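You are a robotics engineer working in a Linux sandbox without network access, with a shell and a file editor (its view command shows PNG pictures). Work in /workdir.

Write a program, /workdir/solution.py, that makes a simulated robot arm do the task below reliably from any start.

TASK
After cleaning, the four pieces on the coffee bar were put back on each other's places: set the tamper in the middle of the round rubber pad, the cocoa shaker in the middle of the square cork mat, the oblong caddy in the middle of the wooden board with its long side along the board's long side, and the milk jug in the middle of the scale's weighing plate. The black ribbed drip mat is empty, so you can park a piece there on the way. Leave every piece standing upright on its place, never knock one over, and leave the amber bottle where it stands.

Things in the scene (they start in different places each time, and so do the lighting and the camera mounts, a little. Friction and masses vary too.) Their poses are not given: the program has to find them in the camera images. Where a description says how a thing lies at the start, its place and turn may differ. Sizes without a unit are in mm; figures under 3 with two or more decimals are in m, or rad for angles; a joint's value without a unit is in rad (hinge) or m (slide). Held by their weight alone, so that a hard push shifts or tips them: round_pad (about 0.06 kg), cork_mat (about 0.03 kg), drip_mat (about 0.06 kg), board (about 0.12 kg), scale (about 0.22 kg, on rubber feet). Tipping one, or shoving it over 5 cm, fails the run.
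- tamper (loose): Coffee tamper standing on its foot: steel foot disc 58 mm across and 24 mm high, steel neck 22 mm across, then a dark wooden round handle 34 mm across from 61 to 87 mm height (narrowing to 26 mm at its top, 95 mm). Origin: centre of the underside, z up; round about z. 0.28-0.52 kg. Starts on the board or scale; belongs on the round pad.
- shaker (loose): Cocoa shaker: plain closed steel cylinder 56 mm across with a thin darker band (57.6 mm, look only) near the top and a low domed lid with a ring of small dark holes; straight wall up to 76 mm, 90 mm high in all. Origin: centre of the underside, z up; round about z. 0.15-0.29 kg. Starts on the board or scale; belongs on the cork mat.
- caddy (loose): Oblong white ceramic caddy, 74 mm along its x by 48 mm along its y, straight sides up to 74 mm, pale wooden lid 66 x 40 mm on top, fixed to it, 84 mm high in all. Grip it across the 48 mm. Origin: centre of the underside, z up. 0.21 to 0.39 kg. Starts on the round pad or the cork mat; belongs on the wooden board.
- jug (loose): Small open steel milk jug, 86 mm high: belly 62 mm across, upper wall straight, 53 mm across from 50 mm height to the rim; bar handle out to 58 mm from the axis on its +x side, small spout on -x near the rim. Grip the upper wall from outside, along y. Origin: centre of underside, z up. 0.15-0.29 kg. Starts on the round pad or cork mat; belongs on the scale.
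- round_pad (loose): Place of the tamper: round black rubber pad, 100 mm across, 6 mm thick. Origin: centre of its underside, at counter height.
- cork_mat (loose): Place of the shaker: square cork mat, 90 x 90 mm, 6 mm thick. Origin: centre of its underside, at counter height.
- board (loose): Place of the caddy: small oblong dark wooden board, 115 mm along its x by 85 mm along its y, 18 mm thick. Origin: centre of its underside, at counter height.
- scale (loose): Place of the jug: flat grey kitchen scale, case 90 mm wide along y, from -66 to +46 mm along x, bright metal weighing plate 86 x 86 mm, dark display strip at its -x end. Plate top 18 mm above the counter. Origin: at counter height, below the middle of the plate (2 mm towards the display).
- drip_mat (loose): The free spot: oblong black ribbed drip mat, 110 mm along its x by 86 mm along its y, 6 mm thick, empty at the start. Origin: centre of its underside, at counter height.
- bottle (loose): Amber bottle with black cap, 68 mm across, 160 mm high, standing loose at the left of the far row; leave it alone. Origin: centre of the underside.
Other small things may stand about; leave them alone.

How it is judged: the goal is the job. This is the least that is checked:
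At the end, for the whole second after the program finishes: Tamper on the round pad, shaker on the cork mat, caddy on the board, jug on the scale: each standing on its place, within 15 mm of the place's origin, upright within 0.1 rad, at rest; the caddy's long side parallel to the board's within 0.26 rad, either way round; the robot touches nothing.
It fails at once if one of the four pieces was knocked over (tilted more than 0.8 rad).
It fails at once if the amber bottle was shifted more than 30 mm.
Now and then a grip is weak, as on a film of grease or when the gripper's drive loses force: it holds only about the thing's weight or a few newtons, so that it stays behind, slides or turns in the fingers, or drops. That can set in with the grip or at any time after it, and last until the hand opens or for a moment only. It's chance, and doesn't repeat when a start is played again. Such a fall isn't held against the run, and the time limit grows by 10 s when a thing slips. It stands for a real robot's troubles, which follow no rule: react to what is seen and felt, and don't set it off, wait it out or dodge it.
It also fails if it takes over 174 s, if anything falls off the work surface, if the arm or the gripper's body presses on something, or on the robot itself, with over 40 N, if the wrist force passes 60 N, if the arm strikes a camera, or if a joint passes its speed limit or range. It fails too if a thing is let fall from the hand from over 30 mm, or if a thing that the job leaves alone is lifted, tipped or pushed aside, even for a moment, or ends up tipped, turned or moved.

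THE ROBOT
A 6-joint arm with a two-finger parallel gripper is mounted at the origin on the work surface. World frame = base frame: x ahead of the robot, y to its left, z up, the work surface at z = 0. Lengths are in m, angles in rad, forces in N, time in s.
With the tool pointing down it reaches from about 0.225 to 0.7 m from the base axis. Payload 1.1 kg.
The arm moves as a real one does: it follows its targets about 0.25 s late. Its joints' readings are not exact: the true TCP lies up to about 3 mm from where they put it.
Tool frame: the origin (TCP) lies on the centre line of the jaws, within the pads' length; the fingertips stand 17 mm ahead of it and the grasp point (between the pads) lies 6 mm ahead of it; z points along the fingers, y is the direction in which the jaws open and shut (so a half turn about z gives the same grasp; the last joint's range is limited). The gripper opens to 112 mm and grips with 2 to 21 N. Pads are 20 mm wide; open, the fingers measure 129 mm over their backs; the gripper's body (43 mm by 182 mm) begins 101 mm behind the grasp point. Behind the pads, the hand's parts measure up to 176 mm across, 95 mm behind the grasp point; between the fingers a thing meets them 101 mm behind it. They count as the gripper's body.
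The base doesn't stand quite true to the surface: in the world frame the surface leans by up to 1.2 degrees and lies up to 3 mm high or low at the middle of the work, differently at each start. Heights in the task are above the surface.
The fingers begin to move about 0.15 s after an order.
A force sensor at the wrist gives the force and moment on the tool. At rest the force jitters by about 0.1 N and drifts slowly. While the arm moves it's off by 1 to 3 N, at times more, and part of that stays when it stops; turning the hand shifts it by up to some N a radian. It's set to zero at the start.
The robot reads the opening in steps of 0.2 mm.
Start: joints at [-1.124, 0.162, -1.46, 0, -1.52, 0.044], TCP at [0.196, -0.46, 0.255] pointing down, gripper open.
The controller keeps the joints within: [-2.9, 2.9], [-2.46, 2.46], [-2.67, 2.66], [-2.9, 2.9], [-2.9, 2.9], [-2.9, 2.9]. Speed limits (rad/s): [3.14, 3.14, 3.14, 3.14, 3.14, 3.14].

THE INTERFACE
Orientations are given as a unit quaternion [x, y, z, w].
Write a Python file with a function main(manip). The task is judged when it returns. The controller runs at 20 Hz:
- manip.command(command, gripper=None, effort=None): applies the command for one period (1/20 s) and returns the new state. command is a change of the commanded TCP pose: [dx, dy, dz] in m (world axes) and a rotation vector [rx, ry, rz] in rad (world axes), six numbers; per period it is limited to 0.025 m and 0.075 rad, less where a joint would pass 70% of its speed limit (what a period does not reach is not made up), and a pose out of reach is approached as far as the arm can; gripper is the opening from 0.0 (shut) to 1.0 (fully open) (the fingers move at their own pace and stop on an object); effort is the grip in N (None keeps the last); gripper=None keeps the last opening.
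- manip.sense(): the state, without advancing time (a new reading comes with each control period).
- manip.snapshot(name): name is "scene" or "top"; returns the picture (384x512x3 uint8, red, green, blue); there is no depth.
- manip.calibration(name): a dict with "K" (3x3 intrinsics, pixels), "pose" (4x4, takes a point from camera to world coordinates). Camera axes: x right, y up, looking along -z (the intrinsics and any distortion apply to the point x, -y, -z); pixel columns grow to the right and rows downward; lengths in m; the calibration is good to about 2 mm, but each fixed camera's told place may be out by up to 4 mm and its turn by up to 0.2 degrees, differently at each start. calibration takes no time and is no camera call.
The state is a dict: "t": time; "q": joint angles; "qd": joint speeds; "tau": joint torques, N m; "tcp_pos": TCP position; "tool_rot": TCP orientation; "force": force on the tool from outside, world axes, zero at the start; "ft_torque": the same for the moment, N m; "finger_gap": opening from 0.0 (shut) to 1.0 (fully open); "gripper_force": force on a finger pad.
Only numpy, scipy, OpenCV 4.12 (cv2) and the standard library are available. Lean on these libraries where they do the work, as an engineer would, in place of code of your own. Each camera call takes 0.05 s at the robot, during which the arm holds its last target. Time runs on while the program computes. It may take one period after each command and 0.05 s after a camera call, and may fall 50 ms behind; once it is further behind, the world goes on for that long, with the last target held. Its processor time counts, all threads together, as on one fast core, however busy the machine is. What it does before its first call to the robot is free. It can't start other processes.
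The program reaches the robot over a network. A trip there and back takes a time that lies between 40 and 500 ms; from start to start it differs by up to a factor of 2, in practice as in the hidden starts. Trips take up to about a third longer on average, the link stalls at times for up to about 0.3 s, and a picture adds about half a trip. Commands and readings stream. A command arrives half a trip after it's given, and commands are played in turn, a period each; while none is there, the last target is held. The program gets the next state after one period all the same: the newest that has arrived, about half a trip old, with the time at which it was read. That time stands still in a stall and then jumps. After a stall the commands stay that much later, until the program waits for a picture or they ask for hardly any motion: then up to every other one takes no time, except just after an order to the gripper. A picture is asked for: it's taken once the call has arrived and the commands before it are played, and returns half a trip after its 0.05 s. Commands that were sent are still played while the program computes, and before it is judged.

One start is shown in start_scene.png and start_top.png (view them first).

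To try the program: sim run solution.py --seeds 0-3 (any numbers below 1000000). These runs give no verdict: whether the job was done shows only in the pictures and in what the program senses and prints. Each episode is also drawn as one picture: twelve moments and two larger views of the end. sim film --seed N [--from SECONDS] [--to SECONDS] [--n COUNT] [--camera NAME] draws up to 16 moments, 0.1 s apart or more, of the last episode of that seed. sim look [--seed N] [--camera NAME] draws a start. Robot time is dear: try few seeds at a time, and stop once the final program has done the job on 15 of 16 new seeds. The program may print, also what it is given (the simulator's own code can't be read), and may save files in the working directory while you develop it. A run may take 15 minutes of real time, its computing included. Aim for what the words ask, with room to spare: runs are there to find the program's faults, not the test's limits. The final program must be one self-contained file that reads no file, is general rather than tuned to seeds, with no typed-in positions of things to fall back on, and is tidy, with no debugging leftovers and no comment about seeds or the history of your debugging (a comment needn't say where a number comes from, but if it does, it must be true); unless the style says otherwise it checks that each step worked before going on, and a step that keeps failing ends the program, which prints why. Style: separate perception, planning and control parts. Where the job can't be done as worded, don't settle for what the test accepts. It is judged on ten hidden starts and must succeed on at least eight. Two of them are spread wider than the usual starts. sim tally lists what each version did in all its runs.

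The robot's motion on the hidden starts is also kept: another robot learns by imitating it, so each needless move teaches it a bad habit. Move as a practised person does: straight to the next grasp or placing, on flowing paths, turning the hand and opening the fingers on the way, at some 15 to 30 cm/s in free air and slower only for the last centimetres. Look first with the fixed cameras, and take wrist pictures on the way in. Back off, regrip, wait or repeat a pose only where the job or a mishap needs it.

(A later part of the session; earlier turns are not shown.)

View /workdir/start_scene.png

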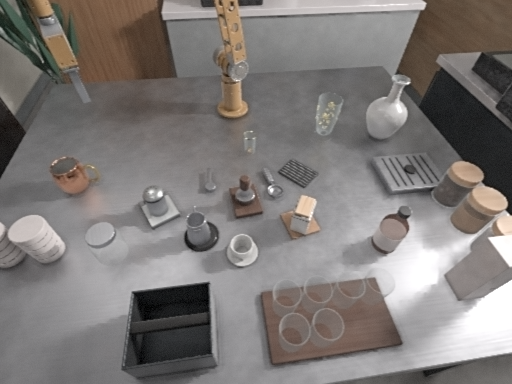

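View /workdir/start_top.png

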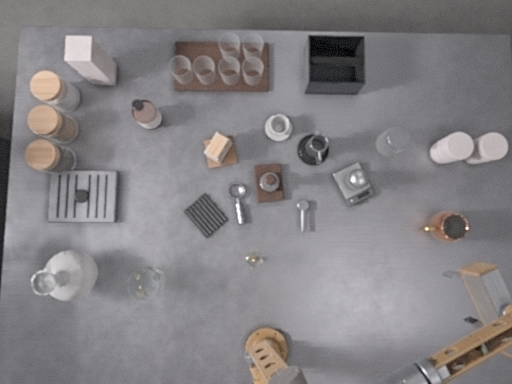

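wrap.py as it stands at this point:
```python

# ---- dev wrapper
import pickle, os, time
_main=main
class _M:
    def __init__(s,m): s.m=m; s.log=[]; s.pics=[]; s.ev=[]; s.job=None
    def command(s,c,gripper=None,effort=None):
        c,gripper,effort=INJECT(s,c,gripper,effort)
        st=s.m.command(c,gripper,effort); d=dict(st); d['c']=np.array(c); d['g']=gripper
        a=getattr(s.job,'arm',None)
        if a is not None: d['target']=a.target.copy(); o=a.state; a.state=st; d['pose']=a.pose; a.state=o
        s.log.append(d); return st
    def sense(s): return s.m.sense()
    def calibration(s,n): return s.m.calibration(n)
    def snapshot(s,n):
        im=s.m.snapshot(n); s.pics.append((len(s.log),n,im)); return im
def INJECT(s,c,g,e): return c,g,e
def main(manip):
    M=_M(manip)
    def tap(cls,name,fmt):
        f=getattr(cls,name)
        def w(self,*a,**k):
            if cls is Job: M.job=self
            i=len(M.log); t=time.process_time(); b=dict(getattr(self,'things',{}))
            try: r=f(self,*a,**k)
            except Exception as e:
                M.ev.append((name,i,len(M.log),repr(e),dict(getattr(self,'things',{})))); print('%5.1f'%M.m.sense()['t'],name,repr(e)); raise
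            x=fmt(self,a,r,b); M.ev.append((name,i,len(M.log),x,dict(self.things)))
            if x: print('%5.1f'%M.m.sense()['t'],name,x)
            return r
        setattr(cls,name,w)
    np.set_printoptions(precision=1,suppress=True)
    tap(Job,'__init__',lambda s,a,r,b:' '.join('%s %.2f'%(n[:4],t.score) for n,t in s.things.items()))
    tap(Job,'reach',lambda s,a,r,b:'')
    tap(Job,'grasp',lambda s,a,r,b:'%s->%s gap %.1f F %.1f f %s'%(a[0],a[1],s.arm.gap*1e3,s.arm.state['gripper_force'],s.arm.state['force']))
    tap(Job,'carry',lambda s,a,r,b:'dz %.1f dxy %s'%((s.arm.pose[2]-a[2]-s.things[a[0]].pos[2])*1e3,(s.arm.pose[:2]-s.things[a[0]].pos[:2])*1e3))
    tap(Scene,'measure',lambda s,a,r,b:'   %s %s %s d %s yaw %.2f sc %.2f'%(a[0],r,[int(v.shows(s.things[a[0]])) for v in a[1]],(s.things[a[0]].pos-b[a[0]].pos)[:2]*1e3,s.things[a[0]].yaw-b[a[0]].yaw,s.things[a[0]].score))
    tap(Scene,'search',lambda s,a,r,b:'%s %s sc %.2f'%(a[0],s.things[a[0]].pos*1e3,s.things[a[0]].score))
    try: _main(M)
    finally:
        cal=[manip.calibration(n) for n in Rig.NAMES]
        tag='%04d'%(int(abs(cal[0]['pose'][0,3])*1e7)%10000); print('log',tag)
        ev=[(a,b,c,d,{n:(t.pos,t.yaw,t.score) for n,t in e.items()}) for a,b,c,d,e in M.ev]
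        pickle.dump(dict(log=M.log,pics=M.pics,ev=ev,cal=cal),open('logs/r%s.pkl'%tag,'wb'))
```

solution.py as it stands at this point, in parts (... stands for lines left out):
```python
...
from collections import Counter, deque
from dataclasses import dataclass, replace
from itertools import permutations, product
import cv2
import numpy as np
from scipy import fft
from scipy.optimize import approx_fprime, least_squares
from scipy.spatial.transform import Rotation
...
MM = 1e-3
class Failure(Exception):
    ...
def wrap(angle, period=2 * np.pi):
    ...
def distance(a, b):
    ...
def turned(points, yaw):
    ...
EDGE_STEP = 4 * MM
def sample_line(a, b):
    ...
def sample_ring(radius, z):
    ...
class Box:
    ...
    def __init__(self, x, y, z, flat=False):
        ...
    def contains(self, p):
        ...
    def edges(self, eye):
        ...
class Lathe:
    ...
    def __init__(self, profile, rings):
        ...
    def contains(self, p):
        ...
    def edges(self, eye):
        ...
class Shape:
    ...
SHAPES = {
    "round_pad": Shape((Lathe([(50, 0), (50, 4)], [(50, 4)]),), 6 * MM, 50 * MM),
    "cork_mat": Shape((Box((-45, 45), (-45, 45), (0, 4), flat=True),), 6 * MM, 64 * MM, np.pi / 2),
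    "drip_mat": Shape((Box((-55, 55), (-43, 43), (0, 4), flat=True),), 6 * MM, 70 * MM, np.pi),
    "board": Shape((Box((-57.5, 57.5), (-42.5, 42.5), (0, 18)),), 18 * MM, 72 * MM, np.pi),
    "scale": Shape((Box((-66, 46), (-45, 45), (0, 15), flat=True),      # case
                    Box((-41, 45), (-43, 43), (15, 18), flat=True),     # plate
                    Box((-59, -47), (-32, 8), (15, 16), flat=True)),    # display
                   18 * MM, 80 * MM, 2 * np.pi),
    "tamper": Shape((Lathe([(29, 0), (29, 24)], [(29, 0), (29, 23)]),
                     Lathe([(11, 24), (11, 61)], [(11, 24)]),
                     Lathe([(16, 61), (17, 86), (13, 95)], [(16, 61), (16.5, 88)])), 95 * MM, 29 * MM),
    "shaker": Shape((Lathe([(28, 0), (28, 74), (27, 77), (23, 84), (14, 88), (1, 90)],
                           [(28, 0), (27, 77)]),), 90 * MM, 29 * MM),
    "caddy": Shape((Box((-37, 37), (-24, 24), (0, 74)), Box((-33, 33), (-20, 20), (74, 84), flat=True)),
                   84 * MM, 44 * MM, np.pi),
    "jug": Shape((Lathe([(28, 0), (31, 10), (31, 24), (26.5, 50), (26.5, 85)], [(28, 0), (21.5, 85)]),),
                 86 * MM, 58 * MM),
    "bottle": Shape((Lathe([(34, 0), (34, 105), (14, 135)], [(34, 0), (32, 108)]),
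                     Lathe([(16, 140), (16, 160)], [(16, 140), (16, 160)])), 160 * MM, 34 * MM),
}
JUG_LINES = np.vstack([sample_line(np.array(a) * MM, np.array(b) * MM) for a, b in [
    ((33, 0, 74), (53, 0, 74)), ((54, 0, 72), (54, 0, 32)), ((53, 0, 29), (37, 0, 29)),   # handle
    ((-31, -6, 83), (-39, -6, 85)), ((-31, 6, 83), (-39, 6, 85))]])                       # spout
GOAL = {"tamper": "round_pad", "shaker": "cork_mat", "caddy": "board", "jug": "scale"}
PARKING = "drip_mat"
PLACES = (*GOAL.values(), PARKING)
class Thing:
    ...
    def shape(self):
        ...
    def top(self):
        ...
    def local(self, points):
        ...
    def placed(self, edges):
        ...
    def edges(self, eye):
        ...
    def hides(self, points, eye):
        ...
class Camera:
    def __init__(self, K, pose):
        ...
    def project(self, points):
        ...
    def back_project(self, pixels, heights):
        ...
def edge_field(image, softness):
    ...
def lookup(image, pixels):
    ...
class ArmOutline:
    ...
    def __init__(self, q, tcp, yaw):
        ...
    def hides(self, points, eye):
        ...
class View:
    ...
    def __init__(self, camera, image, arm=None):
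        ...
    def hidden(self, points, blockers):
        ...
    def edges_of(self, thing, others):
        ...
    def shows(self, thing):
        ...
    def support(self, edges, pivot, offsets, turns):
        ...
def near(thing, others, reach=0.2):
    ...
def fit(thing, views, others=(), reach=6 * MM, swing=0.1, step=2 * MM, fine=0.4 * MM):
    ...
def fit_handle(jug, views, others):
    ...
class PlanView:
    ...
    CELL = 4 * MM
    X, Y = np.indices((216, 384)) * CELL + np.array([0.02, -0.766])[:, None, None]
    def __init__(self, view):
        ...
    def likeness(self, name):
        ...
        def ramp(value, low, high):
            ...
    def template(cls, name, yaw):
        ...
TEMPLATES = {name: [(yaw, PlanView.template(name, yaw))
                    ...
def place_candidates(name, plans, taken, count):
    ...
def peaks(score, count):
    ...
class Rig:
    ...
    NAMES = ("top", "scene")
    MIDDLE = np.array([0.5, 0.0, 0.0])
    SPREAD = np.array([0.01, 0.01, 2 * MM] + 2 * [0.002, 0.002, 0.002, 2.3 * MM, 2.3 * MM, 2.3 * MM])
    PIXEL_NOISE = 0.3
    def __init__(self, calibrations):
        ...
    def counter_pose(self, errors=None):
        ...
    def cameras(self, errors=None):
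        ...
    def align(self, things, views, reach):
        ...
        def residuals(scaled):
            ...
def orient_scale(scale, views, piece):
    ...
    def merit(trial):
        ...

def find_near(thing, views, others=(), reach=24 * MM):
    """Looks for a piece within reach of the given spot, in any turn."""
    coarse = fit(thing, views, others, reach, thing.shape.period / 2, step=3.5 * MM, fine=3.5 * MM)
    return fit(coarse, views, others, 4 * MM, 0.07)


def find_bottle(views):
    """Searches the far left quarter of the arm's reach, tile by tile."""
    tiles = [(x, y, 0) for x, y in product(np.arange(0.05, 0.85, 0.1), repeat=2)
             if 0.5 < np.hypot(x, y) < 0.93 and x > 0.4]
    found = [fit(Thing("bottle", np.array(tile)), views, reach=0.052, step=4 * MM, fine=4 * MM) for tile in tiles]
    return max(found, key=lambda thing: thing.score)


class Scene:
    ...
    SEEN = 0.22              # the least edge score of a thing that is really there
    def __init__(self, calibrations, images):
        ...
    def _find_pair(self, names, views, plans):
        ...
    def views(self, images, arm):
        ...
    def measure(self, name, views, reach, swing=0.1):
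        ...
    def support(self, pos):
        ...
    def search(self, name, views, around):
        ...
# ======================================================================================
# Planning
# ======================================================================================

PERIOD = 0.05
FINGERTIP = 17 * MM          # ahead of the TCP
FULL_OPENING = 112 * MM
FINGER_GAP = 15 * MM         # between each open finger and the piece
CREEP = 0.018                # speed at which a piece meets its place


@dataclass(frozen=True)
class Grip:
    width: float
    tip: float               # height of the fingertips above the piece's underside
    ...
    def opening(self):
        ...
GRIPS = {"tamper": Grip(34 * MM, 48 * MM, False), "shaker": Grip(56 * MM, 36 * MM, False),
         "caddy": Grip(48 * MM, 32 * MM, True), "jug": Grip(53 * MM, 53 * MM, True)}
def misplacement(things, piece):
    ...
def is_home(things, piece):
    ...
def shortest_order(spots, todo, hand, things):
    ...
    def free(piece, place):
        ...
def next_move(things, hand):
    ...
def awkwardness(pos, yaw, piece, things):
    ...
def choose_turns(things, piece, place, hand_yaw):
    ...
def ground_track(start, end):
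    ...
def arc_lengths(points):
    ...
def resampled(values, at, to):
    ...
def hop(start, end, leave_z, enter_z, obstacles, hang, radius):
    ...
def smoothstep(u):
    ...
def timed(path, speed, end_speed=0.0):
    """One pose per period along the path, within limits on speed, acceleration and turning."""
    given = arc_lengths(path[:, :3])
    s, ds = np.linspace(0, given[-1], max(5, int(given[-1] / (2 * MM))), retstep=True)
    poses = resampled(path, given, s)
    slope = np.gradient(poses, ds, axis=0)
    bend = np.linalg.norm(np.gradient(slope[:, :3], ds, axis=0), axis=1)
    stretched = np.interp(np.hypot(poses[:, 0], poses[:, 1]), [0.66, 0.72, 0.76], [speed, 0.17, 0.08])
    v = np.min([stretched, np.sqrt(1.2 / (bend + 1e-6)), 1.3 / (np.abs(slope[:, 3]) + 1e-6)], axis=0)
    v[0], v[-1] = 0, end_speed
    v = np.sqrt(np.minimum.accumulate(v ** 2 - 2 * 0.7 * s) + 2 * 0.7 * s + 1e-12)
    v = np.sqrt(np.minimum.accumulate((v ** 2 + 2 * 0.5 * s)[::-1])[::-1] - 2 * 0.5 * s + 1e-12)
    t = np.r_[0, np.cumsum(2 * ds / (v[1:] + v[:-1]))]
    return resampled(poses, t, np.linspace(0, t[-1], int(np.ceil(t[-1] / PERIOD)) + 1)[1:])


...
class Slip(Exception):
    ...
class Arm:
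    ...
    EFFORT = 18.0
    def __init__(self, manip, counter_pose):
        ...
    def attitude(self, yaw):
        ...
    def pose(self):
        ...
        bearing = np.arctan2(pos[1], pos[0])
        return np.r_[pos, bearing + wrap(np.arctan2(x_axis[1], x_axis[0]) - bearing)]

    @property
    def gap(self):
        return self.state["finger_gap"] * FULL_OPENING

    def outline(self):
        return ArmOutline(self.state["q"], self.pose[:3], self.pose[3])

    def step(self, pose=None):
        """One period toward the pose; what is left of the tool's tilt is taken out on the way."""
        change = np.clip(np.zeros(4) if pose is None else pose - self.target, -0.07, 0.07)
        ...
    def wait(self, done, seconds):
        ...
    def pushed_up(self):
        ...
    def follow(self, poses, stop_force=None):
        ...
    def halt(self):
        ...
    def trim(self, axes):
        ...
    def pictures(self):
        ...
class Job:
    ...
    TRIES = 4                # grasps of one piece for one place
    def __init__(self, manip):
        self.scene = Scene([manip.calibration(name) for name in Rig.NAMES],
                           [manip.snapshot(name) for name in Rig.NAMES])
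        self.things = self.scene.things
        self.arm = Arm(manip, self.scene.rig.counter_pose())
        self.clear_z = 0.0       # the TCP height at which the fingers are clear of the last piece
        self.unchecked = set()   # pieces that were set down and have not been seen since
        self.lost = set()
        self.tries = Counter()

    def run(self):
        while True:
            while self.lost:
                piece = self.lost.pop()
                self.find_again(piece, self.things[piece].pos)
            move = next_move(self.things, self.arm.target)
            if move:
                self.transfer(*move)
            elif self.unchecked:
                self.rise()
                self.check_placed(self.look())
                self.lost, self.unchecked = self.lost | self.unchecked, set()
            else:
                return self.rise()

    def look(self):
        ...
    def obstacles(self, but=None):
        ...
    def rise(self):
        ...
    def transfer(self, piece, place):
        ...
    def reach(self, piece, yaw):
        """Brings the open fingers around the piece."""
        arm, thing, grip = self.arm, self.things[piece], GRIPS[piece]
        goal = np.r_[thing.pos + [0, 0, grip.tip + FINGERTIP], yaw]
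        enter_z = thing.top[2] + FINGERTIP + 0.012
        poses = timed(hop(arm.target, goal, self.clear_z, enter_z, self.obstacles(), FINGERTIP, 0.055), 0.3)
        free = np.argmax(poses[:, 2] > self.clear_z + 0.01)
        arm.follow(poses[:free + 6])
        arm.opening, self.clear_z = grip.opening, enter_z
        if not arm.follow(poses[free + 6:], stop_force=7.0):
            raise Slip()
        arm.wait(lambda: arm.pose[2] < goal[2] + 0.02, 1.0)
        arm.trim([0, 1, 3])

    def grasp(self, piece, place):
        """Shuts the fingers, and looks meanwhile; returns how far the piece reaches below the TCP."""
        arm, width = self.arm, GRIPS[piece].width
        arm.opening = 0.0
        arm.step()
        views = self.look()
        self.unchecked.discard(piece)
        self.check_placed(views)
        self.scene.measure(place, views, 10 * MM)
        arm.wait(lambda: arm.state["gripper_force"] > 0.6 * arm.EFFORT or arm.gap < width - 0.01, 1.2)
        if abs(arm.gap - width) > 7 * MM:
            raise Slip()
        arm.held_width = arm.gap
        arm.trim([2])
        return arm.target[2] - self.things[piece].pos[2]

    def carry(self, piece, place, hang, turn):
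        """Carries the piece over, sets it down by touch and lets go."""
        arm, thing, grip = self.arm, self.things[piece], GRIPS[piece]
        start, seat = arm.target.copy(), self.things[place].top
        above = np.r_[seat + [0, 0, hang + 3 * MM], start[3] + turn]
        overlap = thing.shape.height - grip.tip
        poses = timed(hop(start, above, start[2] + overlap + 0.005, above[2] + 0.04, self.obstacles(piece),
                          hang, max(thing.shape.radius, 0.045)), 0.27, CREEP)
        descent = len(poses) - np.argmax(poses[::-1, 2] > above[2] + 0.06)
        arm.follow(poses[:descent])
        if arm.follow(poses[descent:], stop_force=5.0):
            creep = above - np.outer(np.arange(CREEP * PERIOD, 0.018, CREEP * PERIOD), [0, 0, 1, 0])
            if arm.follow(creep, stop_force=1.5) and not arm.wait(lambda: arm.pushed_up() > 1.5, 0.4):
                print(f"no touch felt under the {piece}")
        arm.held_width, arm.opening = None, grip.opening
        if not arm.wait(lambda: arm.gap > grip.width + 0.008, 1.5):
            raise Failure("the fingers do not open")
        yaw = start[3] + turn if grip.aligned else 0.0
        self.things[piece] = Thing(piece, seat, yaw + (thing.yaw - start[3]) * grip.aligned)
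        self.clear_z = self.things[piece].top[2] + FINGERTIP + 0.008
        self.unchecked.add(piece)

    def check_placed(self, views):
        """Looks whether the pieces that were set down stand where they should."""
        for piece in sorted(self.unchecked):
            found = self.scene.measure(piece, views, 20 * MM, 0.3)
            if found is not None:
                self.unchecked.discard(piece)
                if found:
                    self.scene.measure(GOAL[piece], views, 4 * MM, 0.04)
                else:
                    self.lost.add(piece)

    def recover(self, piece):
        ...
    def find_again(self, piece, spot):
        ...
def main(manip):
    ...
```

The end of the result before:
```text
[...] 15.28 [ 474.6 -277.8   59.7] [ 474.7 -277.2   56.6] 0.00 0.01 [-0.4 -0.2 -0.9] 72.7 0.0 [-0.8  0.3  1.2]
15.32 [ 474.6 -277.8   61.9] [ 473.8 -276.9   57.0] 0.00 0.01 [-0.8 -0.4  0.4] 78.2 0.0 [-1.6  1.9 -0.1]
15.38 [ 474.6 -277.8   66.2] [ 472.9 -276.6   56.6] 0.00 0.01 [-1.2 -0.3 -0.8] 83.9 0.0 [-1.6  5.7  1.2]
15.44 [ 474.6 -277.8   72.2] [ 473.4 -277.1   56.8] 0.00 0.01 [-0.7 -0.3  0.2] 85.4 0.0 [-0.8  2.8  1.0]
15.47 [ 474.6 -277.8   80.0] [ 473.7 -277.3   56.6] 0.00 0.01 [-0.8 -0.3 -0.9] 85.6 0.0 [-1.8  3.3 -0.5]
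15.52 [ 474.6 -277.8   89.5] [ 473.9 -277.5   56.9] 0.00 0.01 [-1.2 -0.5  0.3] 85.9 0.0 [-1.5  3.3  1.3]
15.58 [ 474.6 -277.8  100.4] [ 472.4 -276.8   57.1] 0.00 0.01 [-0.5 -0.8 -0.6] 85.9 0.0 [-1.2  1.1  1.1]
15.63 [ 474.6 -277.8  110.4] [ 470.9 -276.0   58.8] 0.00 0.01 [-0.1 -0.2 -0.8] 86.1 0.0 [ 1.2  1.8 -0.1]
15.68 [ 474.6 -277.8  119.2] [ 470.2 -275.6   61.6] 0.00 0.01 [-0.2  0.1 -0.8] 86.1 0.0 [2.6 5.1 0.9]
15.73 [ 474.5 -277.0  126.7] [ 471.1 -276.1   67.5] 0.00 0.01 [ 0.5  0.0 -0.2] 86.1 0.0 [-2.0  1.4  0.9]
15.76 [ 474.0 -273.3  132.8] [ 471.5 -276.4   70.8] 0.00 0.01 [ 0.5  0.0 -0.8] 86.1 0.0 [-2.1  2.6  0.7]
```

```bash
cd /workdir; python3 - <<'E'
s=open('solution.py').read()
def rep(a,b):
    global s
    assert s.count(a)==1,(a,s.count(a)); s=s.replace(a,b)
rep("FINGER_GAP = 15 * MM","FINGER_GAP = 18 * MM")
rep("CREEP = 0.018 ","CREEP = 0.016 ")
rep("    v[0], v[-1] = 0, end_speed\n","    v = np.minimum(v, 0.02 + s / 0.12)      # a sharp start from rest would swing the tool sideways\n    v[0], v[-1] = 0, end_speed\n")
rep("enter_z = thing.top[2] + FINGERTIP + 0.012","enter_z = thing.top[2] + FINGERTIP + 0.02")
rep('''    def outline(self):''','''    def shift_frame(self, offset):
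        """From now on every pose of the tool reads this much further along x and y."""
        self.frame[:3, 3] -= self.lean.apply([*offset, 0])
        self.target[:2] += offset

    def outline(self):''')
rep('''def find_bottle(''','''class HandEye:
    """A Kalman filter for the offset between where the cameras see the hand and where the arm puts it."""
    NOISE = 2 * MM

    def __init__(self):
        self.offset, self.covariance = np.zeros(2), np.eye(2) * (3.5 * MM) ** 2

    def observe(self, direction, offset):
        """Takes in the offset measured along one direction; returns the change of the estimate."""
        surprise = offset - direction @ self.offset
        if abs(surprise) > 14 * MM:
            return np.zeros(2)
        gain = self.covariance @ direction / (direction @ self.covariance @ direction + self.NOISE ** 2)
        self.covariance -= np.outer(gain, direction @ self.covariance) - np.eye(2) * MM ** 2
        self.offset += gain * surprise
        return gain * surprise


def find_bottle(''')
rep('''        self.unchecked = set()   # pieces that were set down and have not been seen since
''','''        self.hand_eye = HandEye()
        self.unchecked = {}      # pieces not seen since they were set down: the hand's pose then
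''')
rep("self.lost, self.unchecked = self.lost | self.unchecked, set()","self.lost.update(self.unchecked)\n                self.unchecked.clear()")
rep('''        self.unchecked.discard(piece)
        self.check_placed(views)''','''        self.unchecked.pop(piece, None)
        self.check_placed(views)''')
rep('''        above = np.r_[seat + [0, 0, hang + 3 * MM], start[3] + turn]
''','''        ahead = turned(thing.pos - arm.pose[:3], -start[3])[0]     # the jaws centre it only across
        above = np.r_[seat + turned(np.array([-ahead, 0, hang + 8 * MM]), start[3] + turn), start[3] + turn]
''')
rep("np.arange(CREEP * PERIOD, 0.018, CREEP * PERIOD)","np.arange(CREEP * PERIOD, 0.022, CREEP * PERIOD)")
rep('''        arm.held_width, arm.opening = None, grip.opening
''','''        self.unchecked[piece] = arm.pose - [*self.hand_eye.offset, 0, 0]
        arm.held_width, arm.opening = None, grip.opening
''')
rep('''        self.unchecked.add(piece)
''','')
rep('''            if found is not None:
                self.unchecked.discard(piece)
                if found:
                    self.scene.measure(GOAL[piece], views, 4 * MM, 0.04)
                else:
                    self.lost.add(piece)
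''','''            if found:
                hand = self.unchecked.pop(piece)
                across = np.array([-np.sin(hand[3]), np.cos(hand[3])])
                offset = across @ (self.things[piece].pos[:2] - hand[:2])
                self.arm.shift_frame(self.hand_eye.observe(across, offset))
            elif found is not None:
                del self.unchecked[piece]
                self.lost.add(piece)
''')
open('solution.py','w').write(s)
w=open('wrap.py').read()
w=w.replace("s.arm.state['force']))","s.arm.state['force'])+' bias %s'%(s.hand_eye.offset*1e3))")
open('wrap.py','w').write(w)
E
cat solution.py wrap.py > dev.py; sim run dev.py --seeds 2-7 | grep -v "measure .*\(_pad\|_mat\|board\|scale\) True"
```

```text
seed 2: ran (41.33 s, 0.89 s of it while the program computed)
  peaks (forces smoothed over 0.04 s; joint_speed as a share of its limit): {'wrist_N': 17.54, 'joint_speed': 0.26}
  printed:
      1.4 __init__ boar 0.54 drip 0.55 roun 0.67 cork 0.40 jug 0.58 cadd 0.42 scal 0.50 tamp 0.45 shak 0.36 bott 0.37
      5.1 grasp tamper->drip_mat gap 33.3 F 18.0 f [ 0.  -0.1  0.7] bias [0. 0.]
      8.8 carry dz -0.1 dxy [ 1.3 -1.3]
     13.0 measure    tamper True [1, 1] d [3.2 1.2] yaw 0.00 sc 0.44
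     13.2 grasp caddy->board gap 48.2 F 17.9 f [-1.  -0.3  1.5] bias [1.2 1.4]
     17.0 carry dz -1.8 dxy [3.7 0.8]
     20.3 measure    caddy True [1, 1] d [2.  1.2] yaw 0.02 sc 0.54
     20.5 grasp shaker->cork_mat gap 55.9 F 18.0 f [-0.6 -1.1  2. ] bias [1.1 1.5]
     23.7 carry dz -2.5 dxy [1.7 0.6]
     26.7 measure    shaker True [1, 1] d [-2.  -2.8] yaw 0.00 sc 0.44
     26.8 grasp jug->scale gap 55.9 F 18.0 f [-0.9  1.2  2. ] bias [1.8 0.7]
     29.8 carry dz -0.9 dxy [-2.4 -0.7]
     33.8 measure    jug True [1, 1] d [-2.8 -0.8] yaw 0.00 sc 0.36
     34.0 grasp tamper->round_pad gap 33.1 F 18.0 f [-0.2 -0.7  0.4] bias [1.8 0.8]
     38.3 carry dz -0.5 dxy [ 1.3 -0.2]
     40.0 measure    tamper True [0, 1] d [1.2 0. ] yaw 0.00 sc 0.39
    done; off the middle by: tamper 1.2 mm, shaker 3.4 mm, caddy 2.3 mm, jug 2.9 mm
    log 6608
seed 3: ran (50.33 s, 0.76 s of it while the program computed)
  peaks (forces smoothed over 0.04 s; joint_speed as a share of its limit): {'wrist_N': 15.68, 'joint_speed': 0.4}
  printed:
      1.3 __init__ boar 0.47 drip 0.54 roun 0.67 cork 0.40 cadd 0.56 jug 0.51 scal 0.49 tamp 0.47 shak 0.40 bott 0.36
      4.4 grasp caddy->drip_mat gap 48.2 F 18.0 f [-0.2 -1.   0. ] bias [0. 0.]
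      8.2 carry dz 3.8 dxy [-0.8  0.6]
     11.7 measure    caddy True [1, 1] d [-0.8 -1.2] yaw 0.02 sc 0.43
     11.8 grasp tamper->round_pad gap 33.1 F 18.0 f [-0.1 -0.6  0.1] bias [-0.5 -0.2]
     17.5 carry dz -2.3 dxy [-0.6  0.7]
     21.1 measure    tamper True [1, 1] d [-0.8  2. ] yaw 0.00 sc 0.44
     21.2 grasp caddy->board gap 48.2 F 17.9 f [-0.  -0.3 -0.2] bias [-0.5  0.2]
     25.5 carry dz -2.8 dxy [-1.   0.9]
     28.2 measure    caddy True [1, 1] d [1.2 2. ] yaw 0.00 sc 0.51
     28.3 grasp jug->drip_mat gap 55.6 F 18.0 f [-0.5 -0.2  0.8] bias [-0.8  0.6]
     32.7 carry dz -1.2 dxy [-0.8 -4.3]
     35.6 measure    jug True [1, 1] d [ 2.  -3.2] yaw 0.00 sc 0.50
     35.7 grasp shaker->cork_mat gap 55.9 F 18.0 f [-0.9  0.3  2.1] bias [ 0.1 -0.2]
     40.1 carry dz -1.7 dxy [-2.2  1.3]
     43.8 measure    shaker True [1, 1] d [2.8 0. ] yaw 0.00 sc 0.41
     43.8 measure    scale None [0, 0] d [0. 0.] yaw 0.00 sc 0.49
     44.0 grasp jug->scale gap 55.6 F 18.0 f [-0.2  0.2 -0.3] bias [ 0.6 -1.5]
     47.3 carry dz -3.6 dxy [-0.7 -3.4]
     49.0 measure    jug True [0, 1] d [-2.8  2. ] yaw 0.00 sc 0.40
    done; off the middle by: tamper 2.2 mm, shaker 2.8 mm, caddy 2.3 mm, jug 3.4 mm
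    log 2835
seed 4: ran (47.48 s, 0.78 s of it while the program computed)
  peaks (forces smoothed over 0.04 s; joint_speed as a share of its limit): {'wrist_N': 16.52, 'joint_speed': 0.31}
  printed:
      1.2 __init__ boar 0.49 drip 0.44 roun 0.64 cork 0.36 cadd 0.58 jug 0.50 scal 0.51 tamp 0.41 shak 0.40 bott 0.35
      4.8 measure    drip_mat None [0, 0] d [0. 0.] yaw 0.00 sc 0.44
      5.0 grasp shaker->drip_mat gap 55.9 F 18.0 f [-0.1 -0.1  0.5] bias [0. 0.]
      8.4 carry dz 4.7 dxy [2.2 0.8]
     11.4 measure    shaker True [1, 1] d [4. 0.] yaw 0.00 sc 0.38
     11.6 grasp jug->scale gap 55.6 F 18.0 f [-0.1  0.3  0.6] bias [0. 0.]
     15.2 carry dz -1.3 dxy [1.  0.5]
     18.2 measure    jug True [1, 1] d [-2.  0.] yaw 0.00 sc 0.52
     18.4 grasp shaker->cork_mat gap 55.9 F 18.0 f [ 0.6 -0.2  0.6] bias [-0.6 -0.5]
     22.4 carry dz -4.3 dxy [-3.4  2.6]
     25.1 measure    shaker True [1, 1] d [0.  0.8] yaw 0.00 sc 0.48
     25.3 grasp caddy->drip_mat gap 48.0 F 18.0 f [ 0.1 -1.8  0.9] bias [-0.6 -0.3]
     28.7 carry dz 0.1 dxy [-3.9  1.1]
     32.3 measure    caddy True [1, 1] d [0. 0.] yaw -0.03 sc 0.51
     32.5 grasp tamper->round_pad gap 33.1 F 18.0 f [-0.6  0.4  0.2] bias [-0.1 -0.9]
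     36.5 carry dz -0.1 dxy [1.1 0.8]
     39.5 measure    tamper True [1, 1] d [-1.2  1.2] yaw 0.00 sc 0.53
     39.6 grasp caddy->board gap 48.2 F 17.9 f [0.8 0.1 0.4] bias [-0.3 -0.7]
     44.4 carry dz -4.1 dxy [-1.1  1.5]
     46.1 measure    caddy True [0, 1] d [2.  2.8] yaw 0.00 sc 0.43
    done; off the middle by: tamper 1.7 mm, shaker 0.8 mm, caddy 3.4 mm, jug 2.0 mm
    log 0595
seed 5: ran (63.15 s, 0.65 s of it while the program computed)
  peaks (forces smoothed over 0.04 s; joint_speed as a share of its limit): {'wrist_N': 16.14, 'joint_speed': 0.54}
  printed:
      1.4 __init__ boar 0.54 drip 0.45 roun 0.67 cork 0.43 jug 0.56 cadd 0.39 scal 0.49 shak 0.51 tamp 0.35 bott 0.36
      4.5 grasp tamper->drip_mat gap 33.3 F 18.0 f [1.  1.2 0.9] bias [0. 0.]
      9.6 carry dz -1.1 dxy [0.2 1. ]
     13.3 measure    tamper True [1, 1] d [ 2.8 -2. ] yaw 0.00 sc 0.39
     13.4 grasp jug->scale gap 55.6 F 18.0 f [-0.  -0.   0.2] bias [-0.4 -1.3]
     17.2 carry dz 0.0 dxy [ 1. -8.]
     21.5 measure    jug True [1, 1] d [ 2.  -1.2] yaw 0.00 sc 0.48
     21.6 grasp tamper->round_pad gap 33.1 F 18.0 f [ 0.3  0.1 -0.3] bias [ 0.9 -1.6]
     26.4 carry dz -2.7 dxy [5.2 0.1]
     29.7 measure    tamper True [1, 1] d [0. 2.] yaw 0.00 sc 0.51
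     29.8 grasp shaker->drip_mat gap 55.9 F 18.0 f [-0.3 -0.8  0.8] bias [ 0.9 -1.2]
     33.3 carry dz -1.0 dxy [0.6 1. ]
     37.0 measure    shaker True [1, 1] d [2.  1.2] yaw 0.00 sc 0.33
     37.1 grasp caddy->board gap 48.2 F 17.9 f [ 0.4 -0.6  0.4] bias [ 0.9 -1. ]
     39.9 carry dz 59.4 dxy [-1.8 -1.1]
     42.8 measure    caddy True [1, 1] d [22.4 -5.2] yaw -0.15 sc 0.40
     42.9 grasp shaker->cork_mat gap 55.9 F 18.0 f [-0.4 -0.6 -0.7] bias [ 0.9 -1. ]
     46.9 carry dz -1.5 dxy [-0.5 -0.4]
     49.8 measure    shaker None [0, 0] d [0. 0.] yaw 0.00 sc 0.00
     49.8 measure    board None [0, 0] d [0. 0.] yaw 0.00 sc 0.53
     49.9 grasp caddy->board gap 48.2 F 18.0 f [-0.1 -1.1  0.4] bias [ 0.9 -1. ]
     52.9 carry dz -0.4 dxy [2.6 0.8]
     55.1 measure    caddy True [0, 1] d [8.8 2.8] yaw 0.00 sc 0.47
     55.1 measure    shaker True [1, 0] d [2.  0.4] yaw 0.00 sc 0.47
     56.9 measure    board None [0, 0] d [0. 0.] yaw 0.00 sc 0.53
     57.0 grasp caddy->board gap 48.2 F 18.0 f [ 0.3 -0.6 -0.1] bias [ 1.6 -1.7]
     60.0 carry dz -1.3 dxy [0.6 0.3]
     61.8 measure    caddy True [0, 1] d [0. 0.] yaw -0.03 sc 0.43
    done; off the middle by: tamper 2.0 mm, shaker 2.0 mm, caddy 0.0 mm, jug 2.3 mm
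    log 5749
seed 6: ran (45.99 s, 0.88 s of it while the program computed)
  peaks (forces smoothed over 0.04 s; joint_speed as a share of its limit): {'wrist_N': 11.91, 'joint_speed': 0.35}
  printed:
      1.3 __init__ boar 0.55 drip 0.59 roun 0.66 cork 0.42 cadd 0.52 jug 0.51 scal 0.50 tamp 0.51 shak 0.47 bott 0.38
      4.5 grasp tamper->drip_mat gap 33.1 F 18.0 f [-0.5 -0.   0.3] bias [0. 0.]
      8.7 carry dz 0.1 dxy [ 0.8 -0.3]
     11.7 measure    tamper True [1, 1] d [2. 0.] yaw 0.00 sc 0.47
     11.9 grasp caddy->board gap 48.2 F 17.8 f [-0.8 -1.4  0.5] bias [0.1 0.2]
     15.3 carry dz -1.0 dxy [-0.1 -0.7]
     19.0 measure    caddy True [1, 1] d [ 2.8 -1.2] yaw 0.00 sc 0.51
     19.2 grasp tamper->round_pad gap 33.1 F 18.0 f [-0.7 -0.8  0.4] bias [ 1.4 -0.9]
     23.2 carry dz -1.4 dxy [3.4 1.7]
     26.3 measure    tamper True [1, 1] d [0.  3.2] yaw 0.00 sc 0.55
     26.5 grasp jug->drip_mat gap 55.2 F 18.0 f [-0.3 -0.4  1. ] bias [ 1.2 -0.6]
     29.6 carry dz -2.4 dxy [-0.6  0.7]
     32.6 measure    jug True [1, 1] d [-4.  0.] yaw 0.00 sc 0.39
     32.8 grasp shaker->cork_mat gap 55.9 F 18.0 f [-0.5  0.2  0.7] bias [-0.8 -0.7]
     36.3 carry dz -1.6 dxy [-3.5 -2.5]
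     39.0 measure    shaker True [1, 1] d [-1.2  0. ] yaw 0.00 sc 0.39
     39.0 measure    scale None [0, 0] d [0. 0.] yaw 0.00 sc 0.50
     39.2 grasp jug->scale gap 55.4 F 18.0 f [-0.5 -0.3  0.3] bias [-0.7 -0.8]
     43.1 carry dz -2.2 dxy [1.3 2.3]
     44.6 measure    jug True [1, 1] d [-2.   2.8] yaw 0.00 sc 0.47
    done; off the middle by: tamper 3.2 mm, shaker 1.2 mm, caddy 3.0 mm, jug 3.4 mm
    log 2199
seed 7: ran (50.96 s, 0.77 s of it while the program computed)
  peaks (forces smoothed over 0.04 s; joint_speed as a share of its limit): {'wrist_N': 11.83, 'joint_speed': 0.34}
  printed:
      1.2 __init__ boar 0.57 drip 0.49 roun 0.70 cork 0.33 cadd 0.50 jug 0.47 scal 0.55 tamp 0.49 shak 0.40 bott 0.36
      4.6 grasp jug->drip_mat gap 55.4 F 18.0 f [-0.  -0.2  1.2] bias [0. 0.]
      8.6 carry dz 6.8 dxy [2.  1.4]
     11.3 measure    jug True [0, 1] d [0.8 2. ] yaw 0.00 sc 0.41
     11.7 grasp shaker->cork_mat gap 55.9 F 18.0 f [-0.  -0.1  1.5] bias [-0.3  0.6]
     15.8 carry dz -5.0 dxy [-3.3 -2. ]
     19.4 measure    shaker True [1, 1] d [ 0.8 -2.8] yaw 0.00 sc 0.46
     19.6 grasp jug->scale gap 55.9 F 18.0 f [-0.2  0.1  0.8] bias [-0.6 -0.1]
     23.0 carry dz -3.5 dxy [0.5 1. ]
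     25.7 measure    jug True [1, 1] d [-2.8  0.8] yaw 0.00 sc 0.45
     25.8 grasp caddy->drip_mat gap 48.2 F 17.9 f [-0.2  0.7  1.3] bias [-0.8  0. ]
     28.9 carry dz -0.1 dxy [-1.1 -0.4]
     32.0 measure    caddy True [1, 1] d [-2.   1.2] yaw -0.03 sc 0.48
     32.1 grasp tamper->round_pad gap 33.1 F 18.0 f [0.1 0.1 1.1] bias [-1.5  0.1]
     36.1 carry dz 0.6 dxy [-0.9 -3.1]
     38.6 measure    tamper None [0, 0] d [0. 0.] yaw 0.00 sc 0.00
     38.8 grasp caddy->board gap 48.2 F 18.0 f [-0.   0.1  0.9] bias [-1.5  0.1]
     41.8 carry dz 38.4 dxy [-0.7 -2.2]
     43.1 measure    caddy True [0, 1] d [-13.2  -5.2] yaw 0.00 sc 0.47
     43.1 measure    tamper True [1, 1] d [ 0.  -3.2] yaw 0.00 sc 0.52
     45.2 grasp caddy->board gap 48.2 F 18.0 f [-0.4 -0.4  0.5] bias [-0.9  0.6]
     48.0 carry dz -1.0 dxy [ 1.7 -0.4]
     49.6 measure    caddy True [0, 1] d [2. 0.] yaw 0.00 sc 0.51
    done; off the middle by: tamper 3.2 mm, shaker 2.9 mm, caddy 2.0 mm, jug 2.9 mm
    log 4223
seed 2 drawn, picture: /workdir/pics/film_25_2.png
seed 3 drawn, picture: /workdir/pics/film_25_3.png
seed 4 drawn, picture: /workdir/pics/film_25_4.png
seed 5 drawn, picture: /workdir/pics/film_25_5.png
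seed 6 drawn, picture: /workdir/pics/film_25_6.png
seed 7 drawn, picture: /workdir/pics/film_25_7.png
6 run
```

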